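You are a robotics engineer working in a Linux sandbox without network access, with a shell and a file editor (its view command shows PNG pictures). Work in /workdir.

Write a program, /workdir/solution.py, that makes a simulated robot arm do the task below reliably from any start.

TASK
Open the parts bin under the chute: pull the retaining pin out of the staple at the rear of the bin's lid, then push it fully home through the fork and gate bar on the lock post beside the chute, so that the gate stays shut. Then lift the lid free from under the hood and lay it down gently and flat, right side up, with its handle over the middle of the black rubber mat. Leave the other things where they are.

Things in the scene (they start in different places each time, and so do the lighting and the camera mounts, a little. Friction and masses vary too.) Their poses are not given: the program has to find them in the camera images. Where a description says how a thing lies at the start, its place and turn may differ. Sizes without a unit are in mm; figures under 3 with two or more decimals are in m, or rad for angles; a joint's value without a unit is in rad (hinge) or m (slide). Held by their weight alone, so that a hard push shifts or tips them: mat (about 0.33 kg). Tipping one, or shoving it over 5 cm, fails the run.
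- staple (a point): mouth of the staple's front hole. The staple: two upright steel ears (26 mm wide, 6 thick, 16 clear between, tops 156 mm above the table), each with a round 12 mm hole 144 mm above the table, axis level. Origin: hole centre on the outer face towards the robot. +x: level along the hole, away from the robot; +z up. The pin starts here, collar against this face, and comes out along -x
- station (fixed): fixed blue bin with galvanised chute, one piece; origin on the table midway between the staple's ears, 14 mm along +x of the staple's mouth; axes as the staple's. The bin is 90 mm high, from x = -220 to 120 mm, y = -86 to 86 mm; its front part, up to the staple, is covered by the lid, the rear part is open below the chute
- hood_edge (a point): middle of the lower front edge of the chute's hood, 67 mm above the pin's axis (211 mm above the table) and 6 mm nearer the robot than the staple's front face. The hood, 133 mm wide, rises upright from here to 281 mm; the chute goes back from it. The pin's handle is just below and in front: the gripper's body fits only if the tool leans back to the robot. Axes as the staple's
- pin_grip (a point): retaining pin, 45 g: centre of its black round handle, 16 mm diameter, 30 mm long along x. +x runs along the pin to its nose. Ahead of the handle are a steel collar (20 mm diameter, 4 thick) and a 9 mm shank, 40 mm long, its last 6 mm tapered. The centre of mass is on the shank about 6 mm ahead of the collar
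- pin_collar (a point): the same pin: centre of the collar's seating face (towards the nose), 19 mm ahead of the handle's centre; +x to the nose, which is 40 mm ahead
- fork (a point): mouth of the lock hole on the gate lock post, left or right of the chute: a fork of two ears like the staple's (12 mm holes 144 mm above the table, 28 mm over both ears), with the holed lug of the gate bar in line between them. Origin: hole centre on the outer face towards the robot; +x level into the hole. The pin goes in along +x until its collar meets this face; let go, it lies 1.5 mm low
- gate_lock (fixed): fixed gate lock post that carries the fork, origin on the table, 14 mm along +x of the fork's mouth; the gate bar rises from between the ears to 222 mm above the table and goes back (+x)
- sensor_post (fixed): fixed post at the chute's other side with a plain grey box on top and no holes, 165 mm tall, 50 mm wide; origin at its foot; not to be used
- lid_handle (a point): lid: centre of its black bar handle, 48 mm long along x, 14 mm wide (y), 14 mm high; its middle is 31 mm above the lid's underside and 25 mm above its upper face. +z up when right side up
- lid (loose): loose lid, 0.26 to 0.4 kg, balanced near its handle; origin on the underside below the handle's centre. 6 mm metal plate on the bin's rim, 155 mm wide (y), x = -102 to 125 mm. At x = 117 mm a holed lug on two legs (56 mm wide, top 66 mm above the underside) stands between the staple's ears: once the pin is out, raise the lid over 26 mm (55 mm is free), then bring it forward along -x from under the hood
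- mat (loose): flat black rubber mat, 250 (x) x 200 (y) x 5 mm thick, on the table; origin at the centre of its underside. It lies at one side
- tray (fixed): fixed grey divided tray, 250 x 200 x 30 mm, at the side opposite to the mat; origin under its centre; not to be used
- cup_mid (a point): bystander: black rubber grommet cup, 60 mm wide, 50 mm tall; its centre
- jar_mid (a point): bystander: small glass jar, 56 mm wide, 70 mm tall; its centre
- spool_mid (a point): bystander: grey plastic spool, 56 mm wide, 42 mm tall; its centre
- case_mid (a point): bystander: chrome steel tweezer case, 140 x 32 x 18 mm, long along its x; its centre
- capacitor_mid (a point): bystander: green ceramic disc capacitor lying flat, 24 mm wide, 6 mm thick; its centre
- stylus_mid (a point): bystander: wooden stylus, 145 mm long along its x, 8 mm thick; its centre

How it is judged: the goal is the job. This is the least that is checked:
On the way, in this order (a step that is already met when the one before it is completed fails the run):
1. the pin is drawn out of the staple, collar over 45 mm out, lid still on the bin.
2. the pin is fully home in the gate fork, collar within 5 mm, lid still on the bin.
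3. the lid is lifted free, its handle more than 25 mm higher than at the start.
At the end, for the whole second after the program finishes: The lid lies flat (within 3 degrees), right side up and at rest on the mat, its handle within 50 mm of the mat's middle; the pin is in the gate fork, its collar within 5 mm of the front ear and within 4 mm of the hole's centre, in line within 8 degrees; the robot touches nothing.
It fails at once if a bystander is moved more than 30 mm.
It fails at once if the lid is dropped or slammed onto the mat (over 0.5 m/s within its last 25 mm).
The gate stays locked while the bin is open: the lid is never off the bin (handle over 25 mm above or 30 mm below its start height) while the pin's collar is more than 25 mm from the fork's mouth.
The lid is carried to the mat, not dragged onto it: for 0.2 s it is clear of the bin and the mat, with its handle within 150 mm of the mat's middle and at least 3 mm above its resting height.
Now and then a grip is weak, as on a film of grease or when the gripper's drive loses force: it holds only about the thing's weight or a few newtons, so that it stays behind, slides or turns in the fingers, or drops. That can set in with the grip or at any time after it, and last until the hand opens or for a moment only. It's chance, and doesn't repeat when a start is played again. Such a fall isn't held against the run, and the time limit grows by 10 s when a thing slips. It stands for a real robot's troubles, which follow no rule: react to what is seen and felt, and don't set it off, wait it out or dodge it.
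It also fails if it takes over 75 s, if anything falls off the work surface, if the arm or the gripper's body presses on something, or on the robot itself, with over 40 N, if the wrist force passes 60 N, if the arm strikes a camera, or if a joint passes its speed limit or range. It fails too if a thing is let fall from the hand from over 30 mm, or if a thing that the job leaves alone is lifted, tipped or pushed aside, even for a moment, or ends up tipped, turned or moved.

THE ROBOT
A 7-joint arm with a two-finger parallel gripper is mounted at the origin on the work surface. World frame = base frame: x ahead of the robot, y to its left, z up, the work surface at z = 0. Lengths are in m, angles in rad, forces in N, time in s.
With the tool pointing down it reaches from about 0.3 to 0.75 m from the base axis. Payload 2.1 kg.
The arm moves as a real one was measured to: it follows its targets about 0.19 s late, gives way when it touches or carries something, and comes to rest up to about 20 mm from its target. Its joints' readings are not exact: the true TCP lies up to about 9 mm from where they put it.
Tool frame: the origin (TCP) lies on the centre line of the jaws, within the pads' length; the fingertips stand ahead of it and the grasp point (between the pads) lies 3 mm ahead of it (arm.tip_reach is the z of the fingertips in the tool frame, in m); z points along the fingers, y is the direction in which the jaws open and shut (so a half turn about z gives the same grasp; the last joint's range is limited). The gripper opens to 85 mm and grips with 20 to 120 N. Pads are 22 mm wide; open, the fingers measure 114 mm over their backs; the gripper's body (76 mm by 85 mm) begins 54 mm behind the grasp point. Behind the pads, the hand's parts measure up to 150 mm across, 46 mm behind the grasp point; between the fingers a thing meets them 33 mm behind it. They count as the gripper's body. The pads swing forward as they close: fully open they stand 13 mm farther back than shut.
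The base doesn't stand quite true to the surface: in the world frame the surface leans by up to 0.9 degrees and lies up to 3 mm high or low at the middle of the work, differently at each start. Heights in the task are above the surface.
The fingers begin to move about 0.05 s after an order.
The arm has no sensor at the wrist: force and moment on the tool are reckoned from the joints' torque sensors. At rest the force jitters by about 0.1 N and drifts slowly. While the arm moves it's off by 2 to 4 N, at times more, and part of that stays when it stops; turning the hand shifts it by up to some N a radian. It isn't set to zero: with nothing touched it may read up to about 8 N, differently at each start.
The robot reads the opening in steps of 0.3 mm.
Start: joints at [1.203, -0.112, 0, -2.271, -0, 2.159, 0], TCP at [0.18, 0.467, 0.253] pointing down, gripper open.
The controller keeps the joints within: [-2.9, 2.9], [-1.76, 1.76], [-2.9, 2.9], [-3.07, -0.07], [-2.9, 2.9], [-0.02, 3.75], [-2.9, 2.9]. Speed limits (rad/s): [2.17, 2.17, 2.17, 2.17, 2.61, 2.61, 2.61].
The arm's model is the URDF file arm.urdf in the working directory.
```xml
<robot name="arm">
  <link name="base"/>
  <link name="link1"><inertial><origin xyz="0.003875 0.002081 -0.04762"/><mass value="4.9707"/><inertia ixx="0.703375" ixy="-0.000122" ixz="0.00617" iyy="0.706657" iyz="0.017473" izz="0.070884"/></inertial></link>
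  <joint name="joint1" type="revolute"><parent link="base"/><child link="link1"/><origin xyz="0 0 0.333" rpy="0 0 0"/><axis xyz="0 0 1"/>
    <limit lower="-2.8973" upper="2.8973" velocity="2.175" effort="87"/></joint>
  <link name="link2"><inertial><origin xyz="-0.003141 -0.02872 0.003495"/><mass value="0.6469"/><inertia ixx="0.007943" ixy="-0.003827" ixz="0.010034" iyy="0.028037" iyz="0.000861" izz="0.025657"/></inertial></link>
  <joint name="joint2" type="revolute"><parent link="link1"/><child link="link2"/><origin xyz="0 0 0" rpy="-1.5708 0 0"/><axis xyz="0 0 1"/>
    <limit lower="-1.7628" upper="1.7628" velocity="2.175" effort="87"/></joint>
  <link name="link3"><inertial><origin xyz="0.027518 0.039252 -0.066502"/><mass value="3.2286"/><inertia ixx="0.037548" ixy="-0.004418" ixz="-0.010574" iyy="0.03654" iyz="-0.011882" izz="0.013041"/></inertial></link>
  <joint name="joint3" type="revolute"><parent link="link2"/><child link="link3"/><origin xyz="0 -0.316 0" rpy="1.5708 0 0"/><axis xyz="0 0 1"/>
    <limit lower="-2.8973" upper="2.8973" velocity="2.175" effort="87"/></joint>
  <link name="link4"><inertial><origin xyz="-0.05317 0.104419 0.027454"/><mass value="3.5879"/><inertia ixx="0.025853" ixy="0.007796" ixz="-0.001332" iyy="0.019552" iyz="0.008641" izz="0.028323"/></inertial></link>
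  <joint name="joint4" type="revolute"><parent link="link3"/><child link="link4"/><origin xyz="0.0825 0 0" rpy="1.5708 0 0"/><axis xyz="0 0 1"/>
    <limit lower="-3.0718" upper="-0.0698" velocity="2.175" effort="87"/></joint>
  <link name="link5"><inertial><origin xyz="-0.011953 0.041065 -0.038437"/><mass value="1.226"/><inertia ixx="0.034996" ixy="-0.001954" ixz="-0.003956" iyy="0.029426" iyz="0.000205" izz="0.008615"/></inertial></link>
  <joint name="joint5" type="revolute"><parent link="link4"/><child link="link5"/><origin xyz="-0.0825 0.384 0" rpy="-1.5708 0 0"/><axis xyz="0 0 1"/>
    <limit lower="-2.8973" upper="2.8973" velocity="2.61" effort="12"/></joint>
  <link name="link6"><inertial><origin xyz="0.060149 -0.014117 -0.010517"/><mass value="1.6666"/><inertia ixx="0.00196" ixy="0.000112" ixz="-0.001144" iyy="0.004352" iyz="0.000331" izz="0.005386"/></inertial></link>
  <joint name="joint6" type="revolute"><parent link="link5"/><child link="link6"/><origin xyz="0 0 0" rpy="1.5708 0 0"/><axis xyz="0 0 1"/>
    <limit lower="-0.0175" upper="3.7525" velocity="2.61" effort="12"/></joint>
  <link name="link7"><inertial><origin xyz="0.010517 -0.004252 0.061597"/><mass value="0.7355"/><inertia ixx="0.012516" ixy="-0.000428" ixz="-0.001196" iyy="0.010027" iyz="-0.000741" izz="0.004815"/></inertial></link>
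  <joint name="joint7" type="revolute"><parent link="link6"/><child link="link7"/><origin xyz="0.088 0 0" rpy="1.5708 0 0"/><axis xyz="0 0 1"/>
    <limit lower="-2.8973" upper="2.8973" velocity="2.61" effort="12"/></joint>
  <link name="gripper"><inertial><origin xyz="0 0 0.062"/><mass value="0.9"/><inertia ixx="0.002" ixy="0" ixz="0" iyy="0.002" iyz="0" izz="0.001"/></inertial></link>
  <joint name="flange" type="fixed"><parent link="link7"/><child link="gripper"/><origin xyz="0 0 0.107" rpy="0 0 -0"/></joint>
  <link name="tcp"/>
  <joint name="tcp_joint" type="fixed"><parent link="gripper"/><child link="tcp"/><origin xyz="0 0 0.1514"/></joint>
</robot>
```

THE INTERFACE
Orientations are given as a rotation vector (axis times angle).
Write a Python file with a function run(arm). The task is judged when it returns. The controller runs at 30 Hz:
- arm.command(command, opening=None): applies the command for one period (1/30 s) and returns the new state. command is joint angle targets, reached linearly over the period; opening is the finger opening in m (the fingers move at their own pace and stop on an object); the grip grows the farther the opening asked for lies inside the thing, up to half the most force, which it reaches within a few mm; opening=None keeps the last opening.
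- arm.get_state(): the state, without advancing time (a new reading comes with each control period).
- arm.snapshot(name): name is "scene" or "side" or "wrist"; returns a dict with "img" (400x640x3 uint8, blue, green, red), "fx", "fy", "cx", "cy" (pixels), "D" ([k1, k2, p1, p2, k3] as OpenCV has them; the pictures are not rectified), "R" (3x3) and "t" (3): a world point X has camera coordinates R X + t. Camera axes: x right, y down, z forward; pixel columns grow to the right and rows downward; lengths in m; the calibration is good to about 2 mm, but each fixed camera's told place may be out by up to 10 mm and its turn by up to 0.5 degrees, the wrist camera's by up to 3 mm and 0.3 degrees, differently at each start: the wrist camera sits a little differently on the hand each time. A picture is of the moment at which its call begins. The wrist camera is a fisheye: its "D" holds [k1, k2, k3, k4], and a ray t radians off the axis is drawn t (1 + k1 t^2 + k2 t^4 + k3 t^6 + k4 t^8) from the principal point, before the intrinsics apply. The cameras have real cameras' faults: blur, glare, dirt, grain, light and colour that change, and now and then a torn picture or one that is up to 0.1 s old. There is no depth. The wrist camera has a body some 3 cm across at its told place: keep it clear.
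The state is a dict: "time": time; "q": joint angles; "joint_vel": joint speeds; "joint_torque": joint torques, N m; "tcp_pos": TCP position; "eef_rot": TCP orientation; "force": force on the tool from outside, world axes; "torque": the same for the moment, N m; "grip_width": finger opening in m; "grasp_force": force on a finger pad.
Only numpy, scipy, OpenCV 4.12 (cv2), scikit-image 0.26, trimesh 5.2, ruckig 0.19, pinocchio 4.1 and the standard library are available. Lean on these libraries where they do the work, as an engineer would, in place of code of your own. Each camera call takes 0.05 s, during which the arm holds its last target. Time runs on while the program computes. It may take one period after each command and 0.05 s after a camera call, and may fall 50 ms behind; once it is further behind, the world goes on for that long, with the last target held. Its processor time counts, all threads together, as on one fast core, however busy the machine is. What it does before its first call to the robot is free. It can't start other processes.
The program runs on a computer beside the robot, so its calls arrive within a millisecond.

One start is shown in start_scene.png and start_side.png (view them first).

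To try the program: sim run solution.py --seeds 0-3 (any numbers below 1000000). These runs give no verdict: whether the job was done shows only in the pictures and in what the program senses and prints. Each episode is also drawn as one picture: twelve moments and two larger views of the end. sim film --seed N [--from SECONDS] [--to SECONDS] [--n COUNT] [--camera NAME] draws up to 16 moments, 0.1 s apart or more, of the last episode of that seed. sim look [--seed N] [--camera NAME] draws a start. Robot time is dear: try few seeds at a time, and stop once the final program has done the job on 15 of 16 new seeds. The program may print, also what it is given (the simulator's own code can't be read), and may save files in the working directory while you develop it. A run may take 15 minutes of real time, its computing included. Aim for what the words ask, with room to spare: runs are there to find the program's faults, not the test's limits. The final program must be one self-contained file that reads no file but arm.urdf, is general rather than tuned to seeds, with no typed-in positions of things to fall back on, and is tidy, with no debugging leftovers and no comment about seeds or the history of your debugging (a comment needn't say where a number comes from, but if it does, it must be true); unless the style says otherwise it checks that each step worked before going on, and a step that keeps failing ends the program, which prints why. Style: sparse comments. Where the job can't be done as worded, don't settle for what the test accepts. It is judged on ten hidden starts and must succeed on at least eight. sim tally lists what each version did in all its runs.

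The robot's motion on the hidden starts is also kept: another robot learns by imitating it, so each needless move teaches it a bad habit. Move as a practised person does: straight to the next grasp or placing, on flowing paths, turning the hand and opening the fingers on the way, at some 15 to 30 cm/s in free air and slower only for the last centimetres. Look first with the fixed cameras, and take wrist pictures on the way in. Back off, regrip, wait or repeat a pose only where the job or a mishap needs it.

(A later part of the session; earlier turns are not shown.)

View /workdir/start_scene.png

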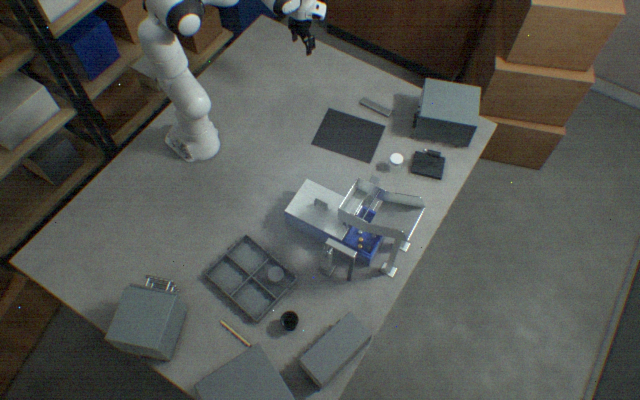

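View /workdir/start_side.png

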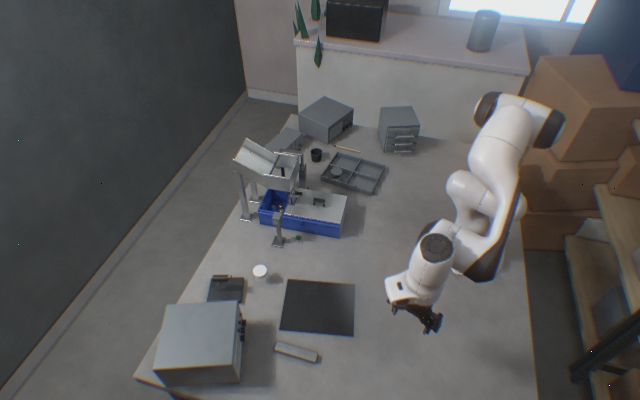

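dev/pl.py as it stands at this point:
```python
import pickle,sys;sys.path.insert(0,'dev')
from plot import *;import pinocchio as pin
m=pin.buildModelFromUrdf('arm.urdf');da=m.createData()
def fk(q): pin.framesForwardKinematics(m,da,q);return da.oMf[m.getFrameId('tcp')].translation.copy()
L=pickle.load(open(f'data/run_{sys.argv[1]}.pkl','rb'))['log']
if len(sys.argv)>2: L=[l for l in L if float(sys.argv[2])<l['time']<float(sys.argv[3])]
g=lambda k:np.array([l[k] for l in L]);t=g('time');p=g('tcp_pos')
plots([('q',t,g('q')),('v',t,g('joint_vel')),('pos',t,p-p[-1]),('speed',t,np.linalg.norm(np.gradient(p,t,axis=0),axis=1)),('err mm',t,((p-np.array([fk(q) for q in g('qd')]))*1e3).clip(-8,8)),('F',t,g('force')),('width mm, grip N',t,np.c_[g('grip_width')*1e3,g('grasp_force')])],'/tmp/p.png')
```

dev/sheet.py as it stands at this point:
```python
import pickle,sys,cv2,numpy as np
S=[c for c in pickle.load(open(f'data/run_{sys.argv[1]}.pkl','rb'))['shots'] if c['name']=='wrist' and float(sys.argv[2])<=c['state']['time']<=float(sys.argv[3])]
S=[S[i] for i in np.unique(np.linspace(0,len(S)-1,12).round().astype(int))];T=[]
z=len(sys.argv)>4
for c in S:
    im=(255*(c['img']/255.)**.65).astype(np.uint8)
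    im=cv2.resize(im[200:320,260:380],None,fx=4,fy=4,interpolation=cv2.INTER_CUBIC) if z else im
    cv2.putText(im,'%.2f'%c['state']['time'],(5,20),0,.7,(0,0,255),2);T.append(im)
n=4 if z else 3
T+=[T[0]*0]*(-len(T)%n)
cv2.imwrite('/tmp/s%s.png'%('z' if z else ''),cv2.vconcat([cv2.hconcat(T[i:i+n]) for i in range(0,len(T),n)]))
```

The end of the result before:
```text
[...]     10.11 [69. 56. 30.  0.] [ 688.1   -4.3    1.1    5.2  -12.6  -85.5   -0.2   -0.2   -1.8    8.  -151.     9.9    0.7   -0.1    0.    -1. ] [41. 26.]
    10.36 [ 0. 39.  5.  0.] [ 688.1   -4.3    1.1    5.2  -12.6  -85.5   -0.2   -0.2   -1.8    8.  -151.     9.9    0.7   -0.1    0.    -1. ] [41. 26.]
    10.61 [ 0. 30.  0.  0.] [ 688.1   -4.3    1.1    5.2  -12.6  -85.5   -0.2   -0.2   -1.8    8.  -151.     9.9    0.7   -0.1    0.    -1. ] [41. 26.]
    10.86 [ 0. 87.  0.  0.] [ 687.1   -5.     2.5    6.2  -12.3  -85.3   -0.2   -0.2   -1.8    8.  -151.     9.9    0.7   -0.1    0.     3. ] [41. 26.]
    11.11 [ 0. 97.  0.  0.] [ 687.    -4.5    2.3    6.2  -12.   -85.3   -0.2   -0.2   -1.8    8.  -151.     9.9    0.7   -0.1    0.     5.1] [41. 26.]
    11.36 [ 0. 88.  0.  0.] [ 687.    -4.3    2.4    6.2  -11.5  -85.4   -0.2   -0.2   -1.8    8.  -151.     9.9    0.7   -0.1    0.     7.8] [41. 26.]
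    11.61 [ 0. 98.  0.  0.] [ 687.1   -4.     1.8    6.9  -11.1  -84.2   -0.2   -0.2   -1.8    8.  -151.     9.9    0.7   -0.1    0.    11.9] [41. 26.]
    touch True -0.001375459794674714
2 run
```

```bash
cd /workdir; python dev/pl.py 4; python dev/sheet.py 4 7 20; ls -t pics | head -2; cp pics/$(ls -t pics | head -1) /tmp/f.png; python dev/bundle.py 2 3 4 5
```

View /tmp/p.png

View /tmp/s.png

View /tmp/f.png

```text
film_32_5.png
film_32_4.png
2 [ 647.   -60.2    4.4    8.6   -9.3 -157.3   -0.     0.    -0.5    1.9 -155.5   53.8    0.7   -0.1    0.    27. ]
3 [ 661.2  -68.4    2.4   -7.7  -25.8   34.6    0.1    0.    -0.3    2.8 -155.    19.7    0.6    0.2   -0.     7.6]
4 [ 665.7  -13.9    2.6  -14.   -17.5 -158.4   -0.2    0.1   -0.6    8.1  155.2  -19.9    0.5   -0.1    0.    11.7]
5 [ 683.9   -6.    -7.5    1.3  -12.1  -87.2   -0.2   -0.2   -0.5    8.2 -150.9   11.     0.7   -0.1    0.    10.2]
line(BIN, (-220, -75, 0), (-220, 75, 0), 8),                   55 33 shift [ 1.  -0.  -1.1] mad 0.22 -> 0.46
line(BIN, (-220, 77.5, 4), (-220, 77.5, 70), 4, True),         85 77 shift [-0.2  0.1 -0. ] mad 0.21 -> 0.20
line(BIN, (120, -75, 90), (120, 75, 90), 8),                   28 28 shift [-1.2  0.   2.2] mad 1.02 -> 0.41
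line(BIN, (-14, 13, 98), (-14, 13, 155), 5, True),             493 446 shift [-0.2  0.3  0. ] mad 0.28 -> 0.19
line(BIN, (-14, -12, 156), (-14, 12, 156), 3),                 118 98 shift [ 0.1 -0.   0.6] mad 1.06 -> 1.28
line(LID, (-219, -75, 93), (-219, 75, 93), 8),                 227 187 shift [-0.2  0.2 -0.2] mad 0.15 -> 0.18
line(LID, (-215, 77.5, 96), (5, 77.5, 96), 12, True),          1840 1676 shift [ 0.6  0.  -0. ] mad 0.14 -> 0.14
line(LID, (8, 32, 96), (8, 75, 96), 4, True),                  456 448 shift [-0.  0. -0.] mad 0.12 -> 0.11
line(LID, (-20, -20, 96), (-20, 20, 96), 4),                   270 269 shift [-0.4  0.   0.5] mad 0.15 -> 0.17
line(LID, (-3, 28, 100), (-3, 28, 154), 4, True),              224 195 shift [0.3 0.6 0. ] mad 0.40 -> 0.36
line(LID, (-140, 7, 128), (-94, 7, 128), 5, True),             843 799 shift [ 0.2 -0.4 -0.1] mad 0.68 -> 0.44
line(LID, (-93, -6, 128), (-93, 6, 128), 3),                   247 194 shift [-0.8  0.  -0.6] mad 1.58 -> 0.77
line(LID, (-141, 7, 98), (-141, 7, 127), 3, True),             543 462 shift [ 0.1 -0.2 -0.1] mad 0.56 -> 0.54
line(LID, (-141, -6, 96), (-141, 6, 96), 2),                   180 145 shift [-0.5  0.   1.2] mad 1.07 -> 1.02
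ring(PIN, (-48, 0, 142.5), 8, 14),                             336 303 shift [ 0.4 -0.  -0.2] mad 0.23 -> 0.18
line(GATE, (-18, -23, 0), (-18, 23, 0), 3),                    181 122 shift [ 3.8 -0.  -4.3] mad 0.83 -> 0.69
line(GATE, (-18, 25, 6), (18, 25, 6), 2, True),                164 84 shift [-0.  -0.2  0. ] mad 0.34 -> 0.29
line(GATE, (-14, 13, 10), (-14, 13, 155), 11, True),           1115 553 shift [0.3 0.1 0.1] mad 0.26 -> 0.27
line(GATE, (14, 13, 10), (14, 13, 118), 6, True),              252 186 shift [-1.  -0.1  0. ] mad 0.62 -> 0.37
line(GATE, (-14, -11, 120), (-14, 11, 120), 2),                80 55 shift [-0.9 -0.  -0.1] mad 0.89 -> 0.54
line(GATE, (-14, -11, 156), (-14, 11, 156), 3),                92 81 shift [-0.2  0.   0.5] mad 0.40 -> 0.64
line(GATE, (-3, 12, 162), (-3, 12, 215), 3, True),             77 71 shift [ 1.7  0.9 -0. ] mad 0.73 -> 0.60
line(GATE, (84, 7, 5), (84, 7, 200), 7, True),                 192 192 shift [ 1.8  1.7 -0. ] mad 0.94 -> 0.80
ring(GATE, (-14, 0, 144), 6, 14),                              444 409 shift [ 0.5 -0.5  0.2] mad 0.60 -> 0.48
```

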